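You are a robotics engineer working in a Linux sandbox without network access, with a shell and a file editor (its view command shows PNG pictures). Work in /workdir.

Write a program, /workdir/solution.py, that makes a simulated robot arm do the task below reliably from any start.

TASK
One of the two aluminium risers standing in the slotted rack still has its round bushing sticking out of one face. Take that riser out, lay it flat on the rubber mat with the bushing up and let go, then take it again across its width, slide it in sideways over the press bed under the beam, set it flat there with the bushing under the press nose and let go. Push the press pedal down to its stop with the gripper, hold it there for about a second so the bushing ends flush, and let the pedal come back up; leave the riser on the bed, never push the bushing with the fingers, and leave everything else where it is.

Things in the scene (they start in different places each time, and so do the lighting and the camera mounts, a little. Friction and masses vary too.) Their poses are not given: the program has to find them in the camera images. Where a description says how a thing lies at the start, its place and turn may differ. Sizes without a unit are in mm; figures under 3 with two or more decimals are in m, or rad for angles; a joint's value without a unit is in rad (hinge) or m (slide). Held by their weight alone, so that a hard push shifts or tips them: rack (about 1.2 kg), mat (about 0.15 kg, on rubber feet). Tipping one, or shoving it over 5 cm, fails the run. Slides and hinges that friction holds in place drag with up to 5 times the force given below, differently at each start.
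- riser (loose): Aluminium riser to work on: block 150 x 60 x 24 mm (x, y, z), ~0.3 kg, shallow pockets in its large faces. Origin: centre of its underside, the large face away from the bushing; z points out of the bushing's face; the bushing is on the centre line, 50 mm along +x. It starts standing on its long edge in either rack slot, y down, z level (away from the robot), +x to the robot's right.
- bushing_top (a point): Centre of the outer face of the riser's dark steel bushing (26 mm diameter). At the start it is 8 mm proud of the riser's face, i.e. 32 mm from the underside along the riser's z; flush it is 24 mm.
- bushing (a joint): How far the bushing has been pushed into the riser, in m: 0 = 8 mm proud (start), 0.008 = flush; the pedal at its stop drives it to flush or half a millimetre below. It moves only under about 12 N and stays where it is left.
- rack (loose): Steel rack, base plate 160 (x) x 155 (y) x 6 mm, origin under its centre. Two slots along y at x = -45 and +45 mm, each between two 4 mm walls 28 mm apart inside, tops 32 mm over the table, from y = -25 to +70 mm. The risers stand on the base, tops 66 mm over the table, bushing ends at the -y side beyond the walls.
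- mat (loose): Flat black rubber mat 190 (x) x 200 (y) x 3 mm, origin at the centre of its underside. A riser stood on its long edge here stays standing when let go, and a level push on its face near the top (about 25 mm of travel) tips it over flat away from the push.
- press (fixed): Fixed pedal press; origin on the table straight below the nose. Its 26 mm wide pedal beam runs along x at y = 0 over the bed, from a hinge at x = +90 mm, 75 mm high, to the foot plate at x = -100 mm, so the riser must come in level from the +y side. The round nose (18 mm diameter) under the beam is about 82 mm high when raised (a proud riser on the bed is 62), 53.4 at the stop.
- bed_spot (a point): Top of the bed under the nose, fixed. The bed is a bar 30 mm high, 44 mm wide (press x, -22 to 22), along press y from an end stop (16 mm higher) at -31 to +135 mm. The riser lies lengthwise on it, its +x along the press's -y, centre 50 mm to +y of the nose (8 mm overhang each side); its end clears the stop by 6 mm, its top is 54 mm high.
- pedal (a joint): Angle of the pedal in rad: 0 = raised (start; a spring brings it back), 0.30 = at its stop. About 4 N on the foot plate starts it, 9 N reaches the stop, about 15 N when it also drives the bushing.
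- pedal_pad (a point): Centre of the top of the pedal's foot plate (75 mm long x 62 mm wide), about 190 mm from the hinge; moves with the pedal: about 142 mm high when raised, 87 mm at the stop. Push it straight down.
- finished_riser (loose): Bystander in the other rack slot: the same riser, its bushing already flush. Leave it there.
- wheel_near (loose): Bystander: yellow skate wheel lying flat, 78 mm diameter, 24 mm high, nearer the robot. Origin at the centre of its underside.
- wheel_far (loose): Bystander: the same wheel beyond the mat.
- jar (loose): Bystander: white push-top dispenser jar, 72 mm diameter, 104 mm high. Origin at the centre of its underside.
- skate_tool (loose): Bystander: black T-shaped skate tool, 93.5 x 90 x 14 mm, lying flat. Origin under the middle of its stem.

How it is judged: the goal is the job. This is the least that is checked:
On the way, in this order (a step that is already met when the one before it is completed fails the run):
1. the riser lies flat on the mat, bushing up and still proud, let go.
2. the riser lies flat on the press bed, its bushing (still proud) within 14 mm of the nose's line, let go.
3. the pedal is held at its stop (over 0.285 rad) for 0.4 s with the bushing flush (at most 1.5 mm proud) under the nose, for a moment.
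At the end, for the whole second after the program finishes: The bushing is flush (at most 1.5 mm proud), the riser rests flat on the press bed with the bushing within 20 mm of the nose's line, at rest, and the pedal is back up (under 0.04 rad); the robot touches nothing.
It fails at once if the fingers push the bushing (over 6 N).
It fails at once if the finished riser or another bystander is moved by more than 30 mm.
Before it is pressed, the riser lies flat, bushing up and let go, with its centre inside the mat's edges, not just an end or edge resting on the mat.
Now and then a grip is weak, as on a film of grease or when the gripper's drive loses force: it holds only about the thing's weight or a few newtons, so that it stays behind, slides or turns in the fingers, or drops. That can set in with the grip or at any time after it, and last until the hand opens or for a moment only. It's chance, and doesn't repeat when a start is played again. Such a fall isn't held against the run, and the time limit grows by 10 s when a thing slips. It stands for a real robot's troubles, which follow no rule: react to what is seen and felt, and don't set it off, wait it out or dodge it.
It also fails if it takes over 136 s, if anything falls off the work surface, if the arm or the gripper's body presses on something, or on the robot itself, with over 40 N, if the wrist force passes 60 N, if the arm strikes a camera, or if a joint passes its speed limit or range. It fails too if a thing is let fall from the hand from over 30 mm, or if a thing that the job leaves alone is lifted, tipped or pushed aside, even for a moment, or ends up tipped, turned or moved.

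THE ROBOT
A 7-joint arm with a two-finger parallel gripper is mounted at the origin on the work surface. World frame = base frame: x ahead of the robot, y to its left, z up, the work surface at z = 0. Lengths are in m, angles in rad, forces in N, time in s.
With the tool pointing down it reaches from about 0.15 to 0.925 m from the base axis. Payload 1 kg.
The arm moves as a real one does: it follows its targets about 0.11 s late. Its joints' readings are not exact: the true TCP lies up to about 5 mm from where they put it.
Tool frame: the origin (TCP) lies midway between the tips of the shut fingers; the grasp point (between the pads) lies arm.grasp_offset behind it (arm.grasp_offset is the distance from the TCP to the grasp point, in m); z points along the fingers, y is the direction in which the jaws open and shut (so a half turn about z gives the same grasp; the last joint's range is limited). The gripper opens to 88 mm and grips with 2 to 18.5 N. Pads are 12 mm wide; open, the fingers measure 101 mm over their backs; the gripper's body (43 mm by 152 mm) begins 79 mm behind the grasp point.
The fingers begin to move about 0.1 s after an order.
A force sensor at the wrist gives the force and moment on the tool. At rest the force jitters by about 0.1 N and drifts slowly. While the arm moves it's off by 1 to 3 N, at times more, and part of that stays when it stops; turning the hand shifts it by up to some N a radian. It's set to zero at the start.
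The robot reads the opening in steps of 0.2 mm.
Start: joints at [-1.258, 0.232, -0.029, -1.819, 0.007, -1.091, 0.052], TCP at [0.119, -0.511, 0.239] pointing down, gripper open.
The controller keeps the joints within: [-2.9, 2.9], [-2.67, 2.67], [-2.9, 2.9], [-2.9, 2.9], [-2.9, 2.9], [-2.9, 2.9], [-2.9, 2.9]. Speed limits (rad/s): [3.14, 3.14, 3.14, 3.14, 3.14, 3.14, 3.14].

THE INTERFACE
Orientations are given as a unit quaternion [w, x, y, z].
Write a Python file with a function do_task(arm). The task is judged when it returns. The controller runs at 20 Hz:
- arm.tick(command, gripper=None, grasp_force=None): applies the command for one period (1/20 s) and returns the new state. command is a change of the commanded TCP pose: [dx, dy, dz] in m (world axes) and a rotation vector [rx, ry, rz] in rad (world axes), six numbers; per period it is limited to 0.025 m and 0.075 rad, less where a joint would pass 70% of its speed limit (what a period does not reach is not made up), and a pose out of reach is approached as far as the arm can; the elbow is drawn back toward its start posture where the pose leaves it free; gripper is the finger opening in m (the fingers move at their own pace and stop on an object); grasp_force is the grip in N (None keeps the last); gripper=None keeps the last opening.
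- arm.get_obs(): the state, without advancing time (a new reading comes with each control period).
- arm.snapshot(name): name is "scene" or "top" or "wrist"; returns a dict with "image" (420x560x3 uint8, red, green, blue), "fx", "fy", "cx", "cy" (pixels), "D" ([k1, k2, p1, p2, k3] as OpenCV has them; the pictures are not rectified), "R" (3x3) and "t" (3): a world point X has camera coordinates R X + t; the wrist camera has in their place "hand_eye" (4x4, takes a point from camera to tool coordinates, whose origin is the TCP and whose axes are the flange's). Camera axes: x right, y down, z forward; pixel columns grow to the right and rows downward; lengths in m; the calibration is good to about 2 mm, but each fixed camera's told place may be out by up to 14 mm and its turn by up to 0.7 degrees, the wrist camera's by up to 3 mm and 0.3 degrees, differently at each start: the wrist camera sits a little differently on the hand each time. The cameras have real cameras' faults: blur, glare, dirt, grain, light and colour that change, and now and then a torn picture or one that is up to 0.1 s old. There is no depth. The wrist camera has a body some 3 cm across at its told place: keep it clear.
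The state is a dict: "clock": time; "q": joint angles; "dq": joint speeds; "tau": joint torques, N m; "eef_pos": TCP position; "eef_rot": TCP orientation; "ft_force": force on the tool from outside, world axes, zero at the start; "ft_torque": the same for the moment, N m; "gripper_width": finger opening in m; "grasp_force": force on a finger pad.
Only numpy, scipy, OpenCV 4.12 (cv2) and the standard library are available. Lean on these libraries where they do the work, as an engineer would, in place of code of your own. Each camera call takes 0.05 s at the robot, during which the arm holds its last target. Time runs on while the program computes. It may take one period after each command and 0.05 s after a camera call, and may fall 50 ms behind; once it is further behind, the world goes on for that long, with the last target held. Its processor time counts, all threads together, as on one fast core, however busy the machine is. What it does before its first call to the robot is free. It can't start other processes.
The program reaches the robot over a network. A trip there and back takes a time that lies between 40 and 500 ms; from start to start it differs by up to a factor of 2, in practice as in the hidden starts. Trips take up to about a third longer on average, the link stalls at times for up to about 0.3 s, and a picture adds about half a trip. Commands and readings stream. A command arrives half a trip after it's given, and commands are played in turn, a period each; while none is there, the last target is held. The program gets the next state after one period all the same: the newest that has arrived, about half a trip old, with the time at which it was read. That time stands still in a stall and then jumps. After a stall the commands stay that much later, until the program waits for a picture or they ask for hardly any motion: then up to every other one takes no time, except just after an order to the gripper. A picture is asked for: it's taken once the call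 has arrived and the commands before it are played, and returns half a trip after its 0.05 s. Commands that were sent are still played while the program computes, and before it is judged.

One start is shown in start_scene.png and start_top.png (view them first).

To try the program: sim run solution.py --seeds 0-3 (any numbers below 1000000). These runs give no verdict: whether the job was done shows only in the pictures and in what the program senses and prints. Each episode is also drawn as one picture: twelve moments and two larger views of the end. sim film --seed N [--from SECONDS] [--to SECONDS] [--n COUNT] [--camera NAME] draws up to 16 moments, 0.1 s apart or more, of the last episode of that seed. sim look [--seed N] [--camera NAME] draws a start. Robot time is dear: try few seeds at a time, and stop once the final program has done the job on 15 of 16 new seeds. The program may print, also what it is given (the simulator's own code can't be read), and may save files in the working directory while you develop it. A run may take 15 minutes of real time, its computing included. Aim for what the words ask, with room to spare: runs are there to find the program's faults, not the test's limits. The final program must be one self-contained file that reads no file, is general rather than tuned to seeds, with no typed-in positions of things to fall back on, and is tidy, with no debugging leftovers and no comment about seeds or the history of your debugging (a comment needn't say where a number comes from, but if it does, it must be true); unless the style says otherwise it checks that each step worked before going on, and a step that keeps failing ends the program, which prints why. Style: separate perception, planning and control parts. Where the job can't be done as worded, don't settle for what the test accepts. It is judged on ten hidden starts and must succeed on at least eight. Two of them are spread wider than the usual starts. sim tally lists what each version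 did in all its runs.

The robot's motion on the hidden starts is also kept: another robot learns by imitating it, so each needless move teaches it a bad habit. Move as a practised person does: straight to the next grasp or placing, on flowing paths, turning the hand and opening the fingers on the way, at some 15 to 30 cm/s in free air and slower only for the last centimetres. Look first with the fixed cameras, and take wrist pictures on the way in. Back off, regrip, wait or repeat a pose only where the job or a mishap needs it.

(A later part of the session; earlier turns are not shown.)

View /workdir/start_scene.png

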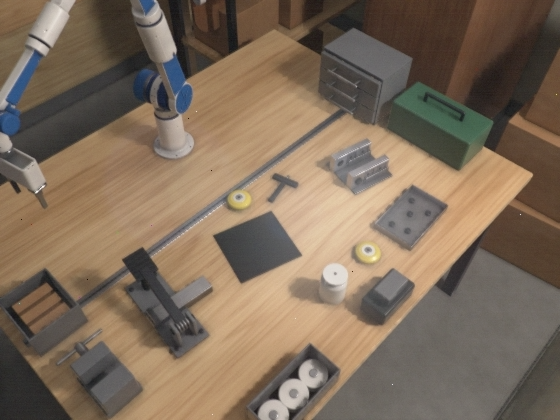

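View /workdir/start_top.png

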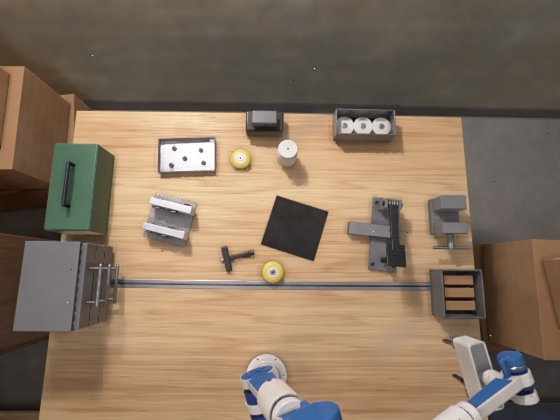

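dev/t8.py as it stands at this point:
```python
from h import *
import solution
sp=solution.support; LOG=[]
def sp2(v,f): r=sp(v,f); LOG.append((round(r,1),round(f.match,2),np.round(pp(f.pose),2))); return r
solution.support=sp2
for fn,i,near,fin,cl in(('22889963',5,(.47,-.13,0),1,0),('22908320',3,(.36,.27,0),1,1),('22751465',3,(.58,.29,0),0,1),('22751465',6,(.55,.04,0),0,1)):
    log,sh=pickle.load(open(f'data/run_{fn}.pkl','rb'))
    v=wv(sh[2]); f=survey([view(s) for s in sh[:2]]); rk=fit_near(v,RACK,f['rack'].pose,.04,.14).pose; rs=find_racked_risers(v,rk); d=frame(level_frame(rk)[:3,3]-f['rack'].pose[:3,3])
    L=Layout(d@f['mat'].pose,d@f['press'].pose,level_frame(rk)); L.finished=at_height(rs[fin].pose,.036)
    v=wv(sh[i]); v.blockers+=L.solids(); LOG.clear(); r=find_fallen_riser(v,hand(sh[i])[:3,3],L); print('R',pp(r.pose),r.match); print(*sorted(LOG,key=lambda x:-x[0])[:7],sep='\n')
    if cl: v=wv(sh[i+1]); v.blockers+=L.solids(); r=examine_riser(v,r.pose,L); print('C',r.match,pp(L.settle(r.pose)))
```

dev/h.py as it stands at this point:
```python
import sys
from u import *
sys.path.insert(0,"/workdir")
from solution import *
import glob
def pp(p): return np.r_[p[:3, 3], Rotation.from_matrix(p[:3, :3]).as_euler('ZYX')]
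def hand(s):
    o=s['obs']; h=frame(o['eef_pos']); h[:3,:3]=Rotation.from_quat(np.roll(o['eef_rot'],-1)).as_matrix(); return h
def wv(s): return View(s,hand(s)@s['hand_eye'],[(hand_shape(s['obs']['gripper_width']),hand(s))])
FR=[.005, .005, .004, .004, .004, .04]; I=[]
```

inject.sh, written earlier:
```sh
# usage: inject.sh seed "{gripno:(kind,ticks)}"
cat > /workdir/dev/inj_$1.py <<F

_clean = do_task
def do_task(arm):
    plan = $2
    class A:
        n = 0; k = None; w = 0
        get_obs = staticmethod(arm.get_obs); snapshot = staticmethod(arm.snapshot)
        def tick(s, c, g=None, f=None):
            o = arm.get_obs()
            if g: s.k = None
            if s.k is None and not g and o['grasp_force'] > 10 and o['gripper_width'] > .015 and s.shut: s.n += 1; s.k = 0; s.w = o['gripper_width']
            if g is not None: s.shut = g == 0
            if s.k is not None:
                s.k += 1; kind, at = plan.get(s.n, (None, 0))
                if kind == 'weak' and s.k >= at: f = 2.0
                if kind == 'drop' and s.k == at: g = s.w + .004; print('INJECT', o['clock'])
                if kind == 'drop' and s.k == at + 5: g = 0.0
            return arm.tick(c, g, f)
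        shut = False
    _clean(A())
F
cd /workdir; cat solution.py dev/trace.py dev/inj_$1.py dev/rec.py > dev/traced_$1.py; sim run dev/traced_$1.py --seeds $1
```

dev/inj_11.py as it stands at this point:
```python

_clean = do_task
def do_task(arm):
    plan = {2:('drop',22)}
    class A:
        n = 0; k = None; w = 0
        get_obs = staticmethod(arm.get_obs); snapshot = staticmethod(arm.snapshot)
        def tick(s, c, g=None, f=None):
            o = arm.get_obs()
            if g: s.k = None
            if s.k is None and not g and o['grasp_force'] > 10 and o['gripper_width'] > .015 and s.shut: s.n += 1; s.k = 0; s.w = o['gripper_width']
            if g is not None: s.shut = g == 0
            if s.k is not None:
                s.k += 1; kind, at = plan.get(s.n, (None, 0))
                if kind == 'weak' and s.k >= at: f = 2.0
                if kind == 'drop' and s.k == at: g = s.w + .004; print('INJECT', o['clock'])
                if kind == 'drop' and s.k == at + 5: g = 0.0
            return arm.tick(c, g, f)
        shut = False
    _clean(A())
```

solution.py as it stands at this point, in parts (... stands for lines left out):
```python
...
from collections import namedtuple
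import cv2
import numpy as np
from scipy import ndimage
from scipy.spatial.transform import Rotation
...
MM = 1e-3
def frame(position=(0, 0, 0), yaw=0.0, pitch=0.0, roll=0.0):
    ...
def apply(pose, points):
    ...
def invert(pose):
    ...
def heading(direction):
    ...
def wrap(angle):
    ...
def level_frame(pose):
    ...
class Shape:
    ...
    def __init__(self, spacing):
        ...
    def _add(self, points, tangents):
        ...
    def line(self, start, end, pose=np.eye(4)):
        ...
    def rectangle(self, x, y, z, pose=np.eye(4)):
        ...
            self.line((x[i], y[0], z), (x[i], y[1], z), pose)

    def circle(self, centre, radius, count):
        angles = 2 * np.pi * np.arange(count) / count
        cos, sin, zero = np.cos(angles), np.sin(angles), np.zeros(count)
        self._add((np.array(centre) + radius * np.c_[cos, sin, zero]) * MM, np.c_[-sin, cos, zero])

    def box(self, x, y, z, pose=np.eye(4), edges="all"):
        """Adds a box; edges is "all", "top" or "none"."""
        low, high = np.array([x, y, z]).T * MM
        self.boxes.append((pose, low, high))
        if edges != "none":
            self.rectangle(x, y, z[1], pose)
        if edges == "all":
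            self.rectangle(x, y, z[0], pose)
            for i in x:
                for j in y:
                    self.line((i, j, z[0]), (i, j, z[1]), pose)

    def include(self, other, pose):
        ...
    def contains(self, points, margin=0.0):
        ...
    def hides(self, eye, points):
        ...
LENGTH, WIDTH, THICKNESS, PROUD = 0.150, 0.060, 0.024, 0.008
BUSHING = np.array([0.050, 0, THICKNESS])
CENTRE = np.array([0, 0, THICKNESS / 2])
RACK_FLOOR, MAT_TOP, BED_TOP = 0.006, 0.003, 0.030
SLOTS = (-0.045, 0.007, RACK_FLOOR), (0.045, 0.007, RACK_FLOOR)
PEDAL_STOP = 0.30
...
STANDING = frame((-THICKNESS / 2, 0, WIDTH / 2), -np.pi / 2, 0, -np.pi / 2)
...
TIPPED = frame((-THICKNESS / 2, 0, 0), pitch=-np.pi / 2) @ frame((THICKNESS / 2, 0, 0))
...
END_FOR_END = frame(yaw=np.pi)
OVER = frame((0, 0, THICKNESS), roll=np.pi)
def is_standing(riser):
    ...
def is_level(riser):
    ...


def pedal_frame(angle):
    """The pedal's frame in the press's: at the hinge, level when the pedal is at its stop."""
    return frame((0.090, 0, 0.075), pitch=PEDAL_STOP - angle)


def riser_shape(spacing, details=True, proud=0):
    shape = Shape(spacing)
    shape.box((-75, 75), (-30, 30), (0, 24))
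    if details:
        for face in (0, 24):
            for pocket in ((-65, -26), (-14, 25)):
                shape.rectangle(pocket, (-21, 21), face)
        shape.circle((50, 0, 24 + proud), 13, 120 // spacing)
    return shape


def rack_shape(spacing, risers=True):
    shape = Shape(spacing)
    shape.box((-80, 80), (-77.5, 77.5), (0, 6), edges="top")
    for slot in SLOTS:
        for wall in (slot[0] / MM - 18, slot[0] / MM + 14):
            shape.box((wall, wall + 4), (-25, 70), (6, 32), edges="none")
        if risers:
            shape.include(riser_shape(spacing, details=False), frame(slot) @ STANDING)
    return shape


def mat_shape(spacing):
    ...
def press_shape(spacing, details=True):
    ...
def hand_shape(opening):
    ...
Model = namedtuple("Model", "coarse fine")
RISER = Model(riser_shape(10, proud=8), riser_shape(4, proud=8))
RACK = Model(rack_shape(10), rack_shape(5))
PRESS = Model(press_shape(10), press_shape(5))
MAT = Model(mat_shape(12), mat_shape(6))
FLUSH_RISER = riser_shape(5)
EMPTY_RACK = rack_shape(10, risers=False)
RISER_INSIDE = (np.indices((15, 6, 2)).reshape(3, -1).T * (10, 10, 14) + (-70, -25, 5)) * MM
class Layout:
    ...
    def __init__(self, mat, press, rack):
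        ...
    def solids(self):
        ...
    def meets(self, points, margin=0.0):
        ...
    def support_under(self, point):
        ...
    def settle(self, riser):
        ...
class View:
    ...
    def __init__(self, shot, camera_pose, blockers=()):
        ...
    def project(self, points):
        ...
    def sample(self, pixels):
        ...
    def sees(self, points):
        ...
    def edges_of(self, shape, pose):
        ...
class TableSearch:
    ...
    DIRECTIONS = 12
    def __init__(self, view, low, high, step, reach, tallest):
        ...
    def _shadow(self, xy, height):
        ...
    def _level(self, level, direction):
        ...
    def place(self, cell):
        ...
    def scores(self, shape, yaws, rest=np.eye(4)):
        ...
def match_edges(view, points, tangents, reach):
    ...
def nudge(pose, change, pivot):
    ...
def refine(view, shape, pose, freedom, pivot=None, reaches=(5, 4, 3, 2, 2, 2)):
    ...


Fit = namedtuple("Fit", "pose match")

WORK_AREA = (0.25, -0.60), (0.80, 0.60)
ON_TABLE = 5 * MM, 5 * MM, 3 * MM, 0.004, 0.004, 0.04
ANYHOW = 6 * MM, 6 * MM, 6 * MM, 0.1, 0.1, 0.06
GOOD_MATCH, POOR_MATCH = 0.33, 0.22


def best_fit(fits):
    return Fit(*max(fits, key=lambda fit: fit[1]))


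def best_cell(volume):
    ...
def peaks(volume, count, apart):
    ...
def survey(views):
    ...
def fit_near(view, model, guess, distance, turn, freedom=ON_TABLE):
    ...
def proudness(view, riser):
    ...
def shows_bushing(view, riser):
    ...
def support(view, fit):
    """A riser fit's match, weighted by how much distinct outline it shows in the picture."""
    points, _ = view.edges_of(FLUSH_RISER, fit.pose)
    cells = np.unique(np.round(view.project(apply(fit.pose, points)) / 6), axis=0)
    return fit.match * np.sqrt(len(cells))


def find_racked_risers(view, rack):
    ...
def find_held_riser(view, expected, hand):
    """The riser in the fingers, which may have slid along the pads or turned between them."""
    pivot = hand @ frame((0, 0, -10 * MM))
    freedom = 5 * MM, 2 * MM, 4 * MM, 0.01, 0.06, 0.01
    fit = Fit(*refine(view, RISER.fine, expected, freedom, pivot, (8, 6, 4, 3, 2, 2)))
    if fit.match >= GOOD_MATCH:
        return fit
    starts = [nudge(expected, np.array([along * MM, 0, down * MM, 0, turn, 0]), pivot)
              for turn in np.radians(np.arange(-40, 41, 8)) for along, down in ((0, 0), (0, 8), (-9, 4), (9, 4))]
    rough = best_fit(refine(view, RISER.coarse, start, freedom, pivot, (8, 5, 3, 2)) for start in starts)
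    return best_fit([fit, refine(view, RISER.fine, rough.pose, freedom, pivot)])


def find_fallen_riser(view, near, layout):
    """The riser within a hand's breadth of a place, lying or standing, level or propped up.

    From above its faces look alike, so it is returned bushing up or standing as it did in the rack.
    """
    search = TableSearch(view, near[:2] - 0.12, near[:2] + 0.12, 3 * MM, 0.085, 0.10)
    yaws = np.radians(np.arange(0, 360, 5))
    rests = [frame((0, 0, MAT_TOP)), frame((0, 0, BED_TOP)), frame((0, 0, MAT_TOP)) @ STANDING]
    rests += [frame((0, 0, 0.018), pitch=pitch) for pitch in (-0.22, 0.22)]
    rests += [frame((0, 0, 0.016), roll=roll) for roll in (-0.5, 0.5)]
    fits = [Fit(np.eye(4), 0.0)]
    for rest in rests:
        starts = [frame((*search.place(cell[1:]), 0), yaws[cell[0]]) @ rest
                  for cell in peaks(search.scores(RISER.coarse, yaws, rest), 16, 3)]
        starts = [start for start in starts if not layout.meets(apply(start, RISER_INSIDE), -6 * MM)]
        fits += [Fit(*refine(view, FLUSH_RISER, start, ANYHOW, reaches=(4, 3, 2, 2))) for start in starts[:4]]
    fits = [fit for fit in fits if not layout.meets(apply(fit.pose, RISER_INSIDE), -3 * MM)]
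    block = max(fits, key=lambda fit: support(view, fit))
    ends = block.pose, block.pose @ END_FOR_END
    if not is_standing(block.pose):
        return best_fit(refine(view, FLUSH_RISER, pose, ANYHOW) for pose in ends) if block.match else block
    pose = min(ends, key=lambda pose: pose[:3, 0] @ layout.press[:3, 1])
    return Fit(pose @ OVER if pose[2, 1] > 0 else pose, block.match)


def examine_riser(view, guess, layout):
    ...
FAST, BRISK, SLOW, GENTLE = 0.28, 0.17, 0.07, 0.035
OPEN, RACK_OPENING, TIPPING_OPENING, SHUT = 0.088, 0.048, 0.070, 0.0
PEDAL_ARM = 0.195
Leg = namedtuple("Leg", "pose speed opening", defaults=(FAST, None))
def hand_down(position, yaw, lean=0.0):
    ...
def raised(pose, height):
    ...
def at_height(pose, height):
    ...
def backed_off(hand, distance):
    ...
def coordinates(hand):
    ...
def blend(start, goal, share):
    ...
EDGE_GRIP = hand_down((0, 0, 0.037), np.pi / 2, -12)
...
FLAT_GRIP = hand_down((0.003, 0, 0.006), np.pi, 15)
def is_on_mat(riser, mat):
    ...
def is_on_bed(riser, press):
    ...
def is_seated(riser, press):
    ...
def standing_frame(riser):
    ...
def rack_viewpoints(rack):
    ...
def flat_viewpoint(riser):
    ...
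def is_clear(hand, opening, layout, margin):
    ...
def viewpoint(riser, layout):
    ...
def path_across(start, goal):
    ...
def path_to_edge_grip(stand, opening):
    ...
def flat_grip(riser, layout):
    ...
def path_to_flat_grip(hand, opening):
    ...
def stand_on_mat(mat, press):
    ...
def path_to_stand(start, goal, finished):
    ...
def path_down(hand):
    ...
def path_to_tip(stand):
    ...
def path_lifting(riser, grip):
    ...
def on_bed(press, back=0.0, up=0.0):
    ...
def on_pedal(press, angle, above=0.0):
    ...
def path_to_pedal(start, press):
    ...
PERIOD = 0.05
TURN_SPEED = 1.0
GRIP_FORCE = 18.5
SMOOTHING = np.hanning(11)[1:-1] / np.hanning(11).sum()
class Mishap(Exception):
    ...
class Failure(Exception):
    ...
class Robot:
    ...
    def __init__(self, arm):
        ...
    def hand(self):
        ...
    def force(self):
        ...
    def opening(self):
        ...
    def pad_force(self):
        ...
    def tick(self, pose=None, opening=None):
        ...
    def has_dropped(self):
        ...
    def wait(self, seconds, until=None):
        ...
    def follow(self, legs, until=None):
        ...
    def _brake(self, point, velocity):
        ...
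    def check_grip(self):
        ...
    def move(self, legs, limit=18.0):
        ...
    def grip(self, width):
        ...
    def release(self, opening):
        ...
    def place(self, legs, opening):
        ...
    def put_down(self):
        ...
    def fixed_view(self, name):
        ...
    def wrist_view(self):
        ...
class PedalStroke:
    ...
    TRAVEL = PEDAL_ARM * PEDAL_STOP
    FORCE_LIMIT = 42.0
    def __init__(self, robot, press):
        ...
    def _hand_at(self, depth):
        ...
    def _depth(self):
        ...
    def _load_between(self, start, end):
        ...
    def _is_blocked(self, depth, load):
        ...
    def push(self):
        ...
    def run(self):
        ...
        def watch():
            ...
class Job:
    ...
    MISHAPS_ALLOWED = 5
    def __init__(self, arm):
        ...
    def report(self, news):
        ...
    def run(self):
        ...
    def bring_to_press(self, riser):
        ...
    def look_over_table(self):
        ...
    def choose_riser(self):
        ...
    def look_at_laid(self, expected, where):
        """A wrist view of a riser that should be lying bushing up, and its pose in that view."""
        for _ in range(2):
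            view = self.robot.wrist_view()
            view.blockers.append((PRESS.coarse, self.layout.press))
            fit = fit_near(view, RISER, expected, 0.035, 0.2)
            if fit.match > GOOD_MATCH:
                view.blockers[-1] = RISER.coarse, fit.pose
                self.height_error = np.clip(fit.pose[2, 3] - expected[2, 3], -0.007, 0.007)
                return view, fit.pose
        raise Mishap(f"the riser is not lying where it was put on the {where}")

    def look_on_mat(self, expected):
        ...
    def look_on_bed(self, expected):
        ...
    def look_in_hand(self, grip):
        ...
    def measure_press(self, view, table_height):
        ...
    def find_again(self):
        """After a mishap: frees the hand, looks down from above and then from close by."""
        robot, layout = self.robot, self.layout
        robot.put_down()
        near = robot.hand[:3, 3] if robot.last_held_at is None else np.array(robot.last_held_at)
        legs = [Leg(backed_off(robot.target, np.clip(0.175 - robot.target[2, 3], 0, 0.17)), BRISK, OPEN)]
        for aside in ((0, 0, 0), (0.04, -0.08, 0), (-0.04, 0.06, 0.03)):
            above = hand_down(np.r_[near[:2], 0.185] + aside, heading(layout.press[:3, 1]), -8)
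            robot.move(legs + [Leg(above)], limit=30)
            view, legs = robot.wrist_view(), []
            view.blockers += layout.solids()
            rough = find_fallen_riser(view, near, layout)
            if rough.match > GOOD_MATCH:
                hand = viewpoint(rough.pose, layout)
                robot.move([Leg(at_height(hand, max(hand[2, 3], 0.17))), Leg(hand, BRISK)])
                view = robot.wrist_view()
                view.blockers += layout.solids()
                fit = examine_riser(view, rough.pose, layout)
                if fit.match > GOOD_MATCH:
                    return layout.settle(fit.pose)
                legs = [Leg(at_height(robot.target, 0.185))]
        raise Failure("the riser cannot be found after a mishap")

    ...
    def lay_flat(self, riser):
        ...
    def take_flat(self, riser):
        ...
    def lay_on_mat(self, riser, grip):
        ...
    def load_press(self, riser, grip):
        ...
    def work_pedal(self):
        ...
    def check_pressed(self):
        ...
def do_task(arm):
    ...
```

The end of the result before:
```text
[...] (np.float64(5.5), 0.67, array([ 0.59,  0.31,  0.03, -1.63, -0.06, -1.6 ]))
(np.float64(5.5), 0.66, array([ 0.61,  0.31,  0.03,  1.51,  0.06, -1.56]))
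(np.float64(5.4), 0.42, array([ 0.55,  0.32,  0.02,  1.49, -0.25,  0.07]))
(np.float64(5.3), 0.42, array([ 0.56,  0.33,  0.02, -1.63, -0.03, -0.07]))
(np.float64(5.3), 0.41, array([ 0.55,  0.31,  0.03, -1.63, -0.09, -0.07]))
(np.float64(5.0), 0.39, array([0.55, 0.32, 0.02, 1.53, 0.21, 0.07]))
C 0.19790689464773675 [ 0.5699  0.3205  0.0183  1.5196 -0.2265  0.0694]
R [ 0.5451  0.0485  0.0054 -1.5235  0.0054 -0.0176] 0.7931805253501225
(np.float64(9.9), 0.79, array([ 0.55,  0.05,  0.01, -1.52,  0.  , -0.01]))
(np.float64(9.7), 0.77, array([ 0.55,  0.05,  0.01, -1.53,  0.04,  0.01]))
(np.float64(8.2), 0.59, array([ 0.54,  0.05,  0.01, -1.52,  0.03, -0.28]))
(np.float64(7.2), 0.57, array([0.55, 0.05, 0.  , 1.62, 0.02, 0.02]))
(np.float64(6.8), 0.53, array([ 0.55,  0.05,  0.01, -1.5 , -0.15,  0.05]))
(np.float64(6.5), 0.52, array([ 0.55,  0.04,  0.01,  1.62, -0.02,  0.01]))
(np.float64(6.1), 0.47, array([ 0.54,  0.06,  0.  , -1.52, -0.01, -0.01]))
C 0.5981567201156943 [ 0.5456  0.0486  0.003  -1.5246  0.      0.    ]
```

```bash
cd /workdir; python3 - <<'E'
s=open('solution.py').read()
def rep(a,b,n=1):
    global s
    assert s.count(a)==n,(a,s.count(a)); s=s.replace(a,b)
rep('''A riser fit's match, weighted by how much distinct outline it shows in the picture.''','''How far a riser fit's match exceeds chance, weighted by how much distinct outline it shows.''')
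rep("return fit.match * np.sqrt(len(cells))","return (fit.match - GOOD_MATCH) * np.sqrt(len(cells))")
rep("GOOD_MATCH, POOR_MATCH = 0.33, 0.22","SURE_MATCH, GOOD_MATCH, POOR_MATCH = 0.42, 0.33, 0.22")
rep("""                if fit.match > GOOD_MATCH:
                    return layout.settle""","""                if fit.match > SURE_MATCH:
                    return layout.settle""")
open('solution.py','w').write(s)
E
python3 dev/t8.py | grep '^[RC]'; bash dev/inject.sh 11 "{2:('drop',22)}" | grep -v -e survey -e racked; bash dev/inject.sh 15 "{1:('drop',33),2:('drop',30),3:('drop',30)}"| grep -v -e survey -e racked
```

```text
R [ 0.5057 -0.1953  0.0001 -2.226  -0.0121 -0.0435] 0.6161522481683356
R [ 0.3788  0.2289  0.0041 -0.7234  0.001   0.0317] 0.5372101465484461
C 0.5020525194965944 [ 0.378   0.2293  0.024  -0.7097  0.      3.1416]
R [ 0.5851  0.3078  0.0314 -1.6344 -0.0571 -1.5964] 0.6665518332076621
C 0.5012971626066692 [ 0.587   0.3088  0.036  -1.6382  0.     -1.5708]
R [ 0.5451  0.0485  0.0054 -1.5235  0.0054 -0.0176] 0.7931805253501225
C 0.5981567201156943 [ 0.5456  0.0486  0.003  -1.5246  0.      0.    ]
seed 11: ran (40.93 s, 1.23 s of it while the program computed)
  peaks (forces smoothed over 0.04 s; joint_speed as a share of its limit): {'wrist_N': 32.0, 'joint_speed': 0.45}
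  printed:
       RACK [580.1 388.4  -3.7 -20.5   0.   -0. ] m=0.44 moved [ 7.9 16.  -3.7 -0. ]
       proudness 0.27 
       proudness -0.06 
       RISER [ 439.9  -41.2    1.9 -128.3   -0.     0. ] m=0.62 moved [ 1.6  0.9 -1.1 -0.2]
       MAT [445.5 -50.1  -2.1  17.    0.1   0. ] m=0.88 moved [-1.9 -6.1 -2.1  0.3]
    INJECT 18.075
    19.9 s: the riser slipped from the fingers
       find_fallen_riser [ 506.  -195.1   -1.9 -127.6    1.1   -2.5] m=0.63 
       flush [ 506.3 -196.5   -1.5 -127.3    0.     0. ] m=0.55 moved [ 0.7  0.5 -1.5  0.3]
       flush [ 506.2 -196.2   -2.8   52.8   -0.1    0. ] m=0.46 moved [-0.5 -0.3 -2.8  0.4]
       examine_riser [ 506.5 -196.    -1.6 -127.4    0.9   -0.3] m=0.58 
       find_held_riser [ 543.5 -279.1   42.7 -127.9    0.9   -0. ] m=0.51 slip [-0.7  0.3 -1.3  0.1  0.9  0. ]
       PRESS [ 481.3 -358.5   -2.6  -37.3   -0.     0. ] m=0.45 moved [-0.1  0.4 -1.3  0.8]
       RISER [ 511.7 -318.8   26.3 -127.8    0.     0. ] m=0.53 moved [ 0.5  0.1 -3.7 -0.5]
       PRESS [ 480.8 -358.9   -4.5  -37.7   -0.1   -0.1] m=0.48 moved [-0.2 -0.6 -0.8 -0.4]
       bushing off [-0.1  0.6] yaw -90.1
       pedal True touch 1.0 stop-touch 57.7 loads 6.1 13.3
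    Done: the bushing is pressed flush and the riser lies on the bed.
    /workdir/data/run_23015093.pkl
seed 11 drawn, picture: /workdir/pics/film_20_11.png
1 run
seed 15: ran (47.13 s, 2.03 s of it while the program computed)
  peaks (forces smoothed over 0.04 s; joint_speed as a share of its limit): {'wrist_N': 50.69, 'joint_speed': 0.48}
  printed:
       RACK [537.9 315.7   0.7  -1.8   0.1  -0.1] m=0.47 moved [-6.6 -3.8  0.7  0.1]
       proudness -0.63 
       proudness -0.01 
    INJECT 9.425
    10.9 s: the hand met something on its way
       find_fallen_riser [507.9  22.2  36.2 -85.5   0.5 -92.8] m=0.55 
       flush [509.2  22.5  33.2 -85.1  -0.  -90.1] m=0.58 moved [-0.2 -0.2  1.4 -0. ]
       flush [509.3  21.8  33.2  94.7   0.   90.1] m=0.50 moved [-0.5  0.2  1.4 -0. ]
       examine_riser [509.3  22.3  34.  -84.7  -1.2 -90.8] m=0.61 
       RISER [479.   20.1   3.6 -85.4  -0.   -0. ] m=0.49 moved [-0.6 -0.4  0.6 -0.8]
       MAT [488.8  30.2  -0.3  19.2   0.   -0.1] m=0.83 moved [-0.1 -0.2 -0.3  0.1]
    INJECT 21.925
       find_held_riser [ 539.5 -206.4   38.1  -86.5   -2.5    0.1] m=0.30 slip [-7.3  0.2 -7.   0.1 -2.5 -0. ]
       PRESS [ 546.5 -313.8   -0.1    2.5   -0.    -0. ] m=0.47 moved [ 1.9  0.8 -0.8 -0.8]
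    22.8 s: the riser has shifted in the fingers; setting it down to grip it again
       RISER [ 544.5 -233.1   28.9  -88.    -0.    -0. ] m=0.42 moved [ 9.8  1.6 -1.1 -0.5]
       PRESS [ 546.8 -313.1   -1.2    3.3   -0.    -0.1] m=0.50 moved [ 0.3  0.7 -0.1  0.8]
       bushing off [ 1.3 30. ] yaw -91.3
       find_held_riser [ 543.8 -234.4   43.6  -88.1   39.9    0. ] m=0.30 slip [ 0.   0.1  3.4  0.  39.9  0. ]
       PRESS [ 547.2 -312.6   -0.5    3.3    0.1   -0. ] m=0.34 moved [ 0.5  0.5  0.6 -0. ]
    29.0 s: the riser has shifted in the fingers; setting it down to grip it again
    INJECT 29.9167
       RISER [ 540.7 -219.9   28.8  -86.4   -0.    -0. ] m=0.47 moved [-2.4 -1.2 -1.2  0.4]
       PRESS [ 547.  -312.8   -1.2    3.7   -0.    -0.1] m=0.53 moved [-0.3 -0.2  0.   0.4]
       bushing off [-0.4 43.2] yaw -90.0
       find_held_riser [ 537.1 -219.3   38.7  -86.4    0.    -0.1] m=0.43 slip [-1.4 -3.  -1.4  0.   0.  -0.1]
       PRESS [ 547.3 -312.4   -0.5    3.4    0.    -0. ] m=0.48 moved [ 0.3  0.4  0.9 -0.2]
       RISER [ 546.3 -262.4   27.8  -86.1    0.    -0. ] m=0.38 moved [ 0.6  1.9 -2.2  0.5]
       PRESS [ 546.6 -313.6   -1.5    3.     0.    -0. ] m=0.48 moved [-0.8 -1.2  0.6 -0.4]
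       bushing off [3.1 1.2] yaw -89.1
       pedal True touch -2.5 stop-touch 61.3 loads 5.2 12.2
    Done: the bushing is pressed flush and the riser lies on the bed.
    /workdir/data/run_23052515.pkl
seed 15 drawn, picture: /workdir/pics/film_21_15.png
1 run
```

```bash
cd /workdir; cat > dev/t9.py <<'E'
from h import *
import glob
for f in sorted(glob.glob('data/run_*.pkl')):
    log,sh=pickle.load(open(f,'rb'))
    for i,s in enumerate(sh):
        if s['name']=='wrist' and 'obs' in s and abs(s['obs']['gripper_width']-.06)<.002:
            v=wv(s); h=hand(s); e=h@invert(FLAT_GRIP); pv=h@frame((0,0,-.01)); fr=5*MM,2*MM,4*MM,.01,.06,.01
            n=Fit(*refine(v,RISER.fine,e,fr,pv,(8,6,4,3,2,2)))
            alt=[Fit(*refine(v,RISER.fine,nudge(e,np.array([a*MM,0,d*MM,0,t,0]),pv),fr,pv,(8,5,3,2))) for t in np.radians(np.arange(-40,41,8)) for a,d in((0,0),(0,8),(-9,4),(9,4))]
            alt=[a for a in alt if np.abs(pp(invert(n.pose)@a.pose)/[.003,1,.003,1,.05,1]).max()>1]; b=best_fit(alt); r=find_held_riser(v,e,h)
            print(f[-12:],i,'%.2f'%n.match,pp(invert(e)@n.pose)[[0,1,2,4]],'alt %.2f'%b.match,pp(invert(e)@b.pose)[[0,2,4]],'-> %.2f'%r.match,pp(invert(e)@r.pose)[[0,2,4]])
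            if n.match<.38: I.append(draw(v,[(RISER.fine,r.pose)])[:,200:900])
cv2.imwrite('m.png',cv2.resize(tile(I,3),None,fx=.8,fy=.8,interpolation=3))
E
python3 dev/t9.py
```

View /workdir/m.png

```text
22195694.pkl 4 0.50 [ 0.0002 -0.0025 -0.0014 -0.0094] alt 0.37 [ 0.0028 -0.0075 -0.019 ] -> 0.50 [ 0.0002 -0.0014 -0.0094]
22195873.pkl 4 0.39 [ 0.0004 -0.0003 -0.0021 -0.0125] alt 0.31 [ 0.0084 -0.001   0.0082] -> 0.39 [ 0.0004 -0.0021 -0.0125]
22516894.pkl 4 0.52 [ 0.0005 -0.0004 -0.0015 -0.0115] alt 0.35 [ 0.0096 -0.0012 -0.0058] -> 0.52 [ 0.0005 -0.0015 -0.0115]
22517507.pkl 4 0.42 [ 0.0014 -0.0005 -0.0037 -0.0027] alt 0.32 [ 0.0111 -0.0039 -0.0013] -> 0.42 [ 0.0014 -0.0037 -0.0027]
22518904.pkl 4 0.48 [ 0.0005 -0.0002 -0.0018 -0.0052] alt 0.38 [ 0.009  -0.0019  0.016 ] -> 0.48 [ 0.0005 -0.0018 -0.0052]
22636690.pkl 4 0.47 [ 0.0016 -0.0012 -0.0012 -0.01  ] alt 0.36 [ 0.0107 -0.0011 -0.0015] -> 0.47 [ 0.0016 -0.0012 -0.01  ]
22637185.pkl 4 0.54 [ 0.0012  0.0002 -0.0044 -0.0059] alt 0.39 [ 0.0096 -0.004   0.0132] -> 0.54 [ 0.0012 -0.0044 -0.0059]
22637207.pkl 4 0.40 [ 0.0007 -0.0016 -0.0017 -0.0021] alt 0.30 [ 0.0095 -0.0015  0.0084] -> 0.40 [ 0.0007 -0.0017 -0.0021]
22637328.pkl 4 0.37 [-0.0002  0.0004  0.0003  0.0057] alt 0.28 [0.0094 0.0002 0.0022] -> 0.37 [-0.0002  0.0003  0.0057]
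22651598.pkl 4 0.42 [ 0.0003 -0.0024 -0.0026  0.0032] alt 0.29 [ 0.0143 -0.0004 -0.3618] -> 0.42 [ 0.0003 -0.0026  0.0032]
22652180.pkl 4 0.48 [ 0.0007  0.0008 -0.0023 -0.005 ] alt 0.40 [ 0.0091 -0.0014  0.0105] -> 0.48 [ 0.0007 -0.0023 -0.005 ]
22751465.pkl 8 0.53 [ 0.0012 -0.0006 -0.001  -0.0077] alt 0.42 [ 0.002  -0.0023 -0.0986] -> 0.53 [ 0.0012 -0.001  -0.0077]
22931176.pkl 4 0.35 [-0.0016  0.0004 -0.0025  0.057 ] alt 0.29 [-0.0033 -0.0052  0.1354] -> 0.35 [-0.0016 -0.0025  0.057 ]
23015093.pkl 7 0.51 [-0.0002  0.0003 -0.0032  0.0155] alt 0.36 [ 0.0109 -0.0028 -0.0049] -> 0.51 [-0.0002 -0.0032  0.0155]
23052515.pkl 8 0.29 [-0.0048 -0.0009  0.0033  0.0339] alt 0.32 [-0.0008  0.0041  0.6971] -> 0.30 [0.     0.0034 0.6967]
23052515.pkl 10 0.43 [-0.0014 -0.003  -0.0014  0.0007] alt 0.31 [-0.0004  0.0038  0.6959] -> 0.43 [-0.0014 -0.0014  0.0007]
```

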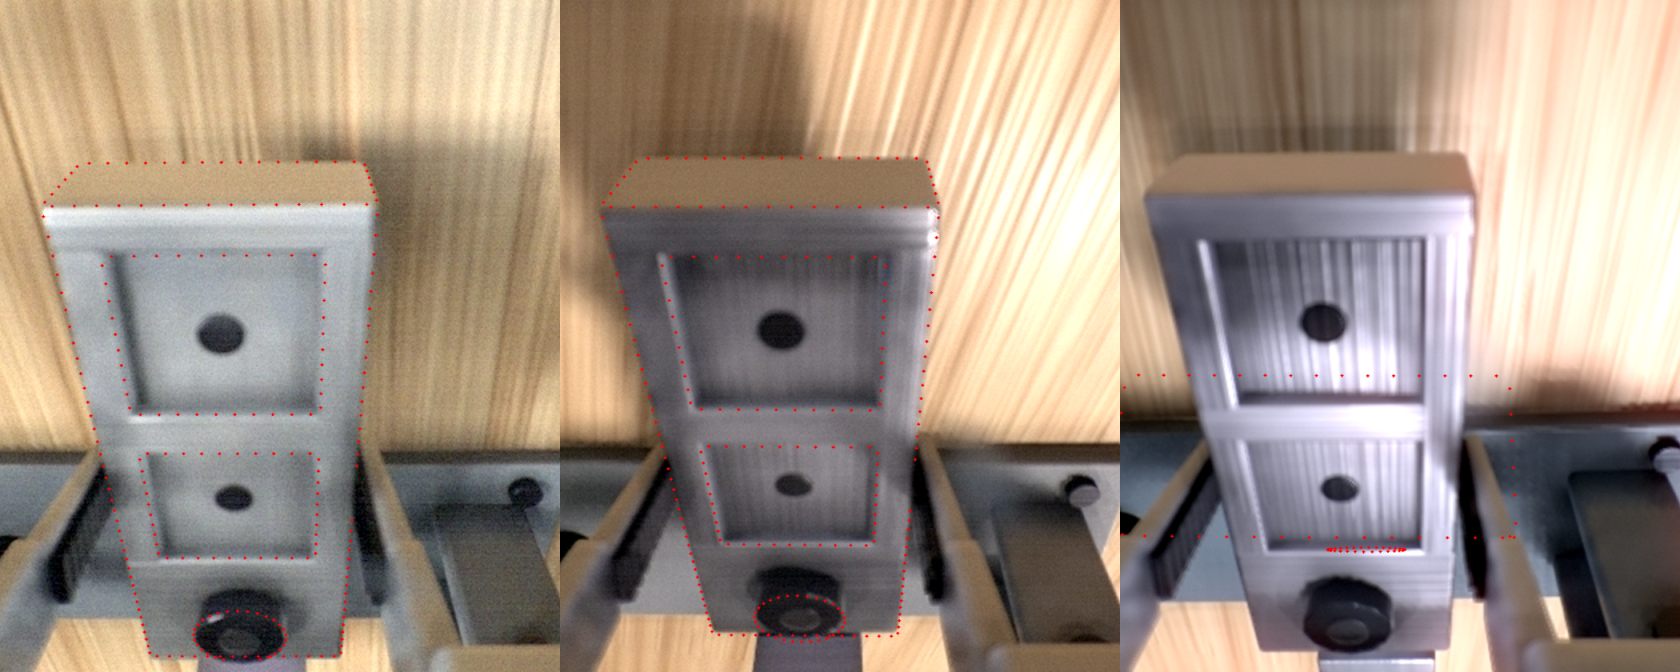

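```bash
cd /workdir; python3 - <<'E'
s=open('solution.py').read()
def rep(a,b,n=1):
    global s
    assert s.count(a)==n,(a,s.count(a)); s=s.replace(a,b)
def between(a,b,new):
    global s
    i=s.index(a); j=s.index(b,i); s=s[:i]+new+s[j:]
between("def riser_shape","def rack_shape",'''def riser_shape(spacing, details=True, proud=0):
    shape = Shape(spacing)
    shape.box((-75, 75), (-30, 30), (0, 24), solid=not details)
    if details:
        shape.box((-75, 75), (-30, 30), (3, 21), edges="none")
        for rail in ((-30, -21), (21, 30)):
            shape.box((-75, 75), rail, (0, 24), edges="none")
        for rib in ((-75, -65), (-26, -14), (25, 75)):
            shape.box(rib, (-30, 30), (0, 24), edges="none")
        for pocket in ((-65, -26), (-14, 25)):
            for face, floor in ((0, 3), (24, 21)):
                shape.rectangle(pocket, (-21, 21), face)
                shape.circle((np.mean(pocket), 0, floor), 4.5, 100 // spacing)
        shape.circle((50, 0, 24 + proud), 13, 120 // spacing)
    return shape


''')
rep('''edges="all"):
        """Adds a box; edges is "all", "top" or "none"."""
        low, high = np.array([x, y, z]).T * MM
        self.boxes.append((pose, low, high))
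''','''edges="all", solid=True):
        """Adds a box; edges is "all", "top" or "none"."""
        if solid:
            self.boxes.append((pose, *np.array([x, y, z]).T * MM))
''')
between("    fit = Fit(*refine(view, RISER.fine, expected","def find_fallen",'''
    def from_starts(shape, starts):
        return best_fit(refine(view, shape, nudge(expected, np.r_[np.multiply(shift, MM), 0, turn, 0], pivot),
                               freedom, pivot, (8, 6, 4, 3, 2)) for shift, turn in starts)

    fit = from_starts(RISER.fine, [((along, across, 0), 0) for along in (-4, 0, 4) for across in (-1.5, 1.5)])
    if fit.match > SURE_MATCH:
        return fit
    shifts = (0, 0, 0), (0, 0, 8), (-9, 0, 3), (9, 0, 3)
    rough = from_starts(RISER.coarse, [(shift, turn) for turn in np.radians(np.arange(-28, 29, 7)) for shift in shifts])
    slipped = Fit(*refine(view, RISER.fine, rough.pose, freedom, pivot))
    return slipped if slipped.match > fit.match + 0.05 else fit


''')
rep("0.01, 0.06, 0.01\n\n","0.01, 0.06, 0.01\n\n")
open('solution.py','w').write(s)
E
python3 dev/t9.py; python3 dev/t8.py | grep '^[RC]'
cat > dev/t10.py <<'E'
from h import *
import glob,time
for f in sorted(glob.glob('data/run_*.pkl'))[1:]:
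    log,sh=pickle.load(open(f,'rb')); S=survey([view(s) for s in sh[:2]]); t=time.process_time()
    v=wv(sh[2]); rk=fit_near(v,RACK,S['rack'].pose,.04,.14); v.blockers.append((EMPTY_RACK,rk.pose)); rs=find_racked_risers(v,rk.pose)
    print(f[-12:],[(round(r.match,2),round((invert(rk.pose)@r.pose)[1,3]*1e3),round(proudness(v,r.pose),2)) for r in rs],'%.2f'%(time.process_time()-t),end=' ')
    I.append(sh[2]['image'][20:340,60:400,::-1])
    for s in sh[3:]:
        h=hand(s)
        if s['obs']['gripper_width']>.085 and h[2,3]<.125 and abs(pp(h)[4]-.26)<.03:
            e=level_frame(h@frame((0,0,.07 if h[2,3]<.09 else .08))@invert(FLAT_GRIP)); e[2,3]=.003 if h[2,3]<.09 else .03; v=wv(s)
            R=[fit_near(v,RISER,e@frame(d,y),.035,.2) for d,y in(((0,0,0),0),((.009,0,0),.02),((-.02,.01,0),-.09))]
            print('| %.2f'%R[0].match,[round(float(np.linalg.norm((r.pose-R[0].pose)[:2,3])*1e3),1) for r in R[1:]],end='')
    print()
cv2.imwrite('m.png',tile(I,5))
E
python3 dev/t10.py
```

View /workdir/m.png

```text
22195694.pkl 4 0.51 [ 0.0002 -0.0025 -0.0014 -0.0071] alt 0.33 [ 0.0027 -0.0026 -0.0946] -> 0.51 [ 0.0002 -0.0014 -0.007 ]
22195873.pkl 4 0.38 [ 0.0003 -0.0003 -0.002  -0.0107] alt 0.28 [0.0004 0.0037 0.698 ] -> 0.40 [ 0.0005 -0.0022 -0.0132]
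22516894.pkl 4 0.52 [ 0.0004 -0.0004 -0.0015 -0.0101] alt 0.30 [ 0.0093 -0.0017  0.0036] -> 0.52 [ 0.0004 -0.0014 -0.0099]
22517507.pkl 4 0.45 [ 0.0016 -0.0005 -0.0038 -0.0006] alt 0.28 [ 0.0111 -0.004  -0.0039] -> 0.45 [ 0.0015 -0.0037  0.0003]
22518904.pkl 4 0.50 [ 0.0004 -0.0002 -0.0018 -0.0031] alt 0.33 [ 0.009  -0.002   0.0169] -> 0.50 [ 0.0004 -0.0017 -0.0031]
22636690.pkl 4 0.48 [ 0.0016 -0.0013 -0.0011 -0.0075] alt 0.31 [ 0.0106 -0.0012  0.0002] -> 0.48 [ 0.0016 -0.0011 -0.0074]
22637185.pkl 4 0.55 [ 0.0012  0.0002 -0.0044 -0.005 ] alt 0.34 [ 0.0096 -0.0039  0.0119] -> 0.55 [ 0.0013 -0.0045 -0.0062]
22637207.pkl 4 0.44 [ 0.0008 -0.0016 -0.0017  0.0046] alt 0.27 [ 0.0094 -0.0015  0.0102] -> 0.44 [ 0.0008 -0.0017  0.0039]
22637328.pkl 4 0.42 [-0.0002  0.0004  0.0002  0.0082] alt 0.25 [0.0093 0.0002 0.0006] -> 0.42 [-0.0002  0.0002  0.0076]
22651598.pkl 4 0.47 [ 0.0002 -0.0024 -0.0027  0.0061] alt 0.28 [-0.0011 -0.0065  0.0964] -> 0.47 [ 0.0003 -0.0027  0.0047]
22652180.pkl 4 0.49 [ 0.0003  0.0007 -0.0019 -0.0002] alt 0.34 [ 0.0091 -0.0014  0.0103] -> 0.50 [ 0.0006 -0.0023 -0.0039]
22751465.pkl 8 0.53 [ 0.0011 -0.0006 -0.0012 -0.0079] alt 0.39 [ 0.0016 -0.0017 -0.0933] -> 0.52 [ 0.001  -0.0012 -0.0078]
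22931176.pkl 4 0.43 [-0.0017  0.0003 -0.003   0.065 ] alt 0.25 [-0.0005  0.0021  0.7204] -> 0.46 [-0.0018 -0.0032  0.0672]
23015093.pkl 7 0.53 [-0.0002  0.0003 -0.0032  0.0173] alt 0.34 [ 0.0012 -0.0043 -0.0479] -> 0.53 [-0.0003 -0.0032  0.0176]
23052515.pkl 8 0.28 [-0.0037 -0.0014  0.0022  0.0224] alt 0.32 [-0.0008  0.0041  0.6971] -> 0.51 [-0.0018 -0.0015  0.0094]
23052515.pkl 10 0.50 [-0.0019 -0.0032 -0.0014  0.0102] alt 0.31 [-0.0004  0.0038  0.6959] -> 0.50 [-0.0018 -0.0014  0.007 ]
R [ 0.5059 -0.195  -0.0023 -2.2271  0.0136 -0.0494] 0.633184890896265
R [ 0.3786  0.2282  0.0028 -0.7189 -0.0085  0.0258] 0.5792627469851861
C 0.541884058037072 [ 0.378   0.2292  0.024  -0.7099  0.      3.1416]
R [ 0.5851  0.3078  0.0314 -1.6344 -0.0571 -1.5964] 0.6665518332076621
C 0.48477880895329295 [ 0.5859  0.3092  0.036  -1.6392  0.     -1.5708]
R [ 0.5451  0.0484  0.005  -1.5231  0.0026 -0.0194] 0.7781583713039114
C 0.6016366970972318 [ 0.5456  0.0486  0.003  -1.5243  0.      0.    ]
22195694.pkl [(0.39, -6, 0.39), (0.47, -1, -0.04)] 0.12 | 0.64 [0.0, 0.0]| 0.58 [0.0, 0.0]
22195873.pkl [(0.54, 7, 0.26), (0.42, 4, -0.12)] 0.12 | 0.58 [0.0, 0.0]| 0.50 [0.1, 0.0]
22516894.pkl [(0.62, -5, -0.7), (0.46, 0, 0.22)] 0.11 | 0.63 [0.0, 0.0]| 0.59 [0.0, 0.0]
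22517507.pkl [(0.51, 7, 0.41), (0.48, 6, -0.15)] 0.12 | 0.54 [0.0, 0.0]| 0.51 [0.0, 0.0]
22518904.pkl [(0.57, 7, 0.27), (0.42, 4, -0.21)] 0.12 | 0.62 [0.0, 0.0]| 0.52 [0.4, 0.0]
22636690.pkl [(0.57, 7, -0.55), (0.48, 4, 0.37)] 0.12 | 0.61 [0.1, 0.1]| 0.58 [0.0, 0.0]
22637185.pkl [(0.54, 8, 0.48), (0.52, 0, -0.25)] 0.12 | 0.64 [0.0, 0.0]| 0.59 [0.0, 0.0]
22637207.pkl [(0.58, 1, -0.68), (0.45, -3, 0.22)] 0.12 | 0.51 [0.0, 0.0]| 0.48 [0.0, 0.0]
22637328.pkl [(0.49, -5, -0.27), (0.43, -6, 0.5)] 0.12 | 0.56 [0.0, 0.0]| 0.51 [0.1, 0.0]
22651598.pkl [(0.56, 7, -0.71), (0.48, 2, 0.23)] 0.12 | 0.59 [0.0, 0.0]| 0.56 [0.0, 0.1]
22652180.pkl [(0.55, 7, -0.48), (0.37, 1, 0.35)] 0.12 | 0.61 [0.0, 0.0]| 0.55 [0.0, 0.0]
22751465.pkl [(0.53, 7, -0.98), (0.46, -4, 0.44)] 0.12 | 0.60 [0.0, 0.0]| 0.61 [0.0, 0.0]| 0.58 [0.0, 0.0]
22889963.pkl [(0.53, 3, 0.27), (0.43, 4, -0.06)] 0.12 | 0.63 [0.0, 0.1]
22908320.pkl [(0.57, 7, 0.36), (0.49, -5, -0.31)] 0.12 | 0.53 [0.0, 0.0]
22931176.pkl [(0.55, 7, -0.51), (0.38, 8, 0.37)] 0.12 | 0.56 [0.0, 0.0]| 0.50 [0.0, 0.0]
23015093.pkl [(0.53, 3, 0.26), (0.43, 4, -0.07)] 0.12 | 0.63 [0.1, 0.0]| 0.60 [0.0, 0.0]| 0.56 [0.0, 0.0]
23052515.pkl [(0.57, 7, -0.63), (0.39, 2, 0.0)] 0.12 | 0.49 [0.0, 0.0]| 0.46 [0.1, 0.1]| 0.49 [0.0, 0.0]| 0.42 [0.0, 0.0]
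```

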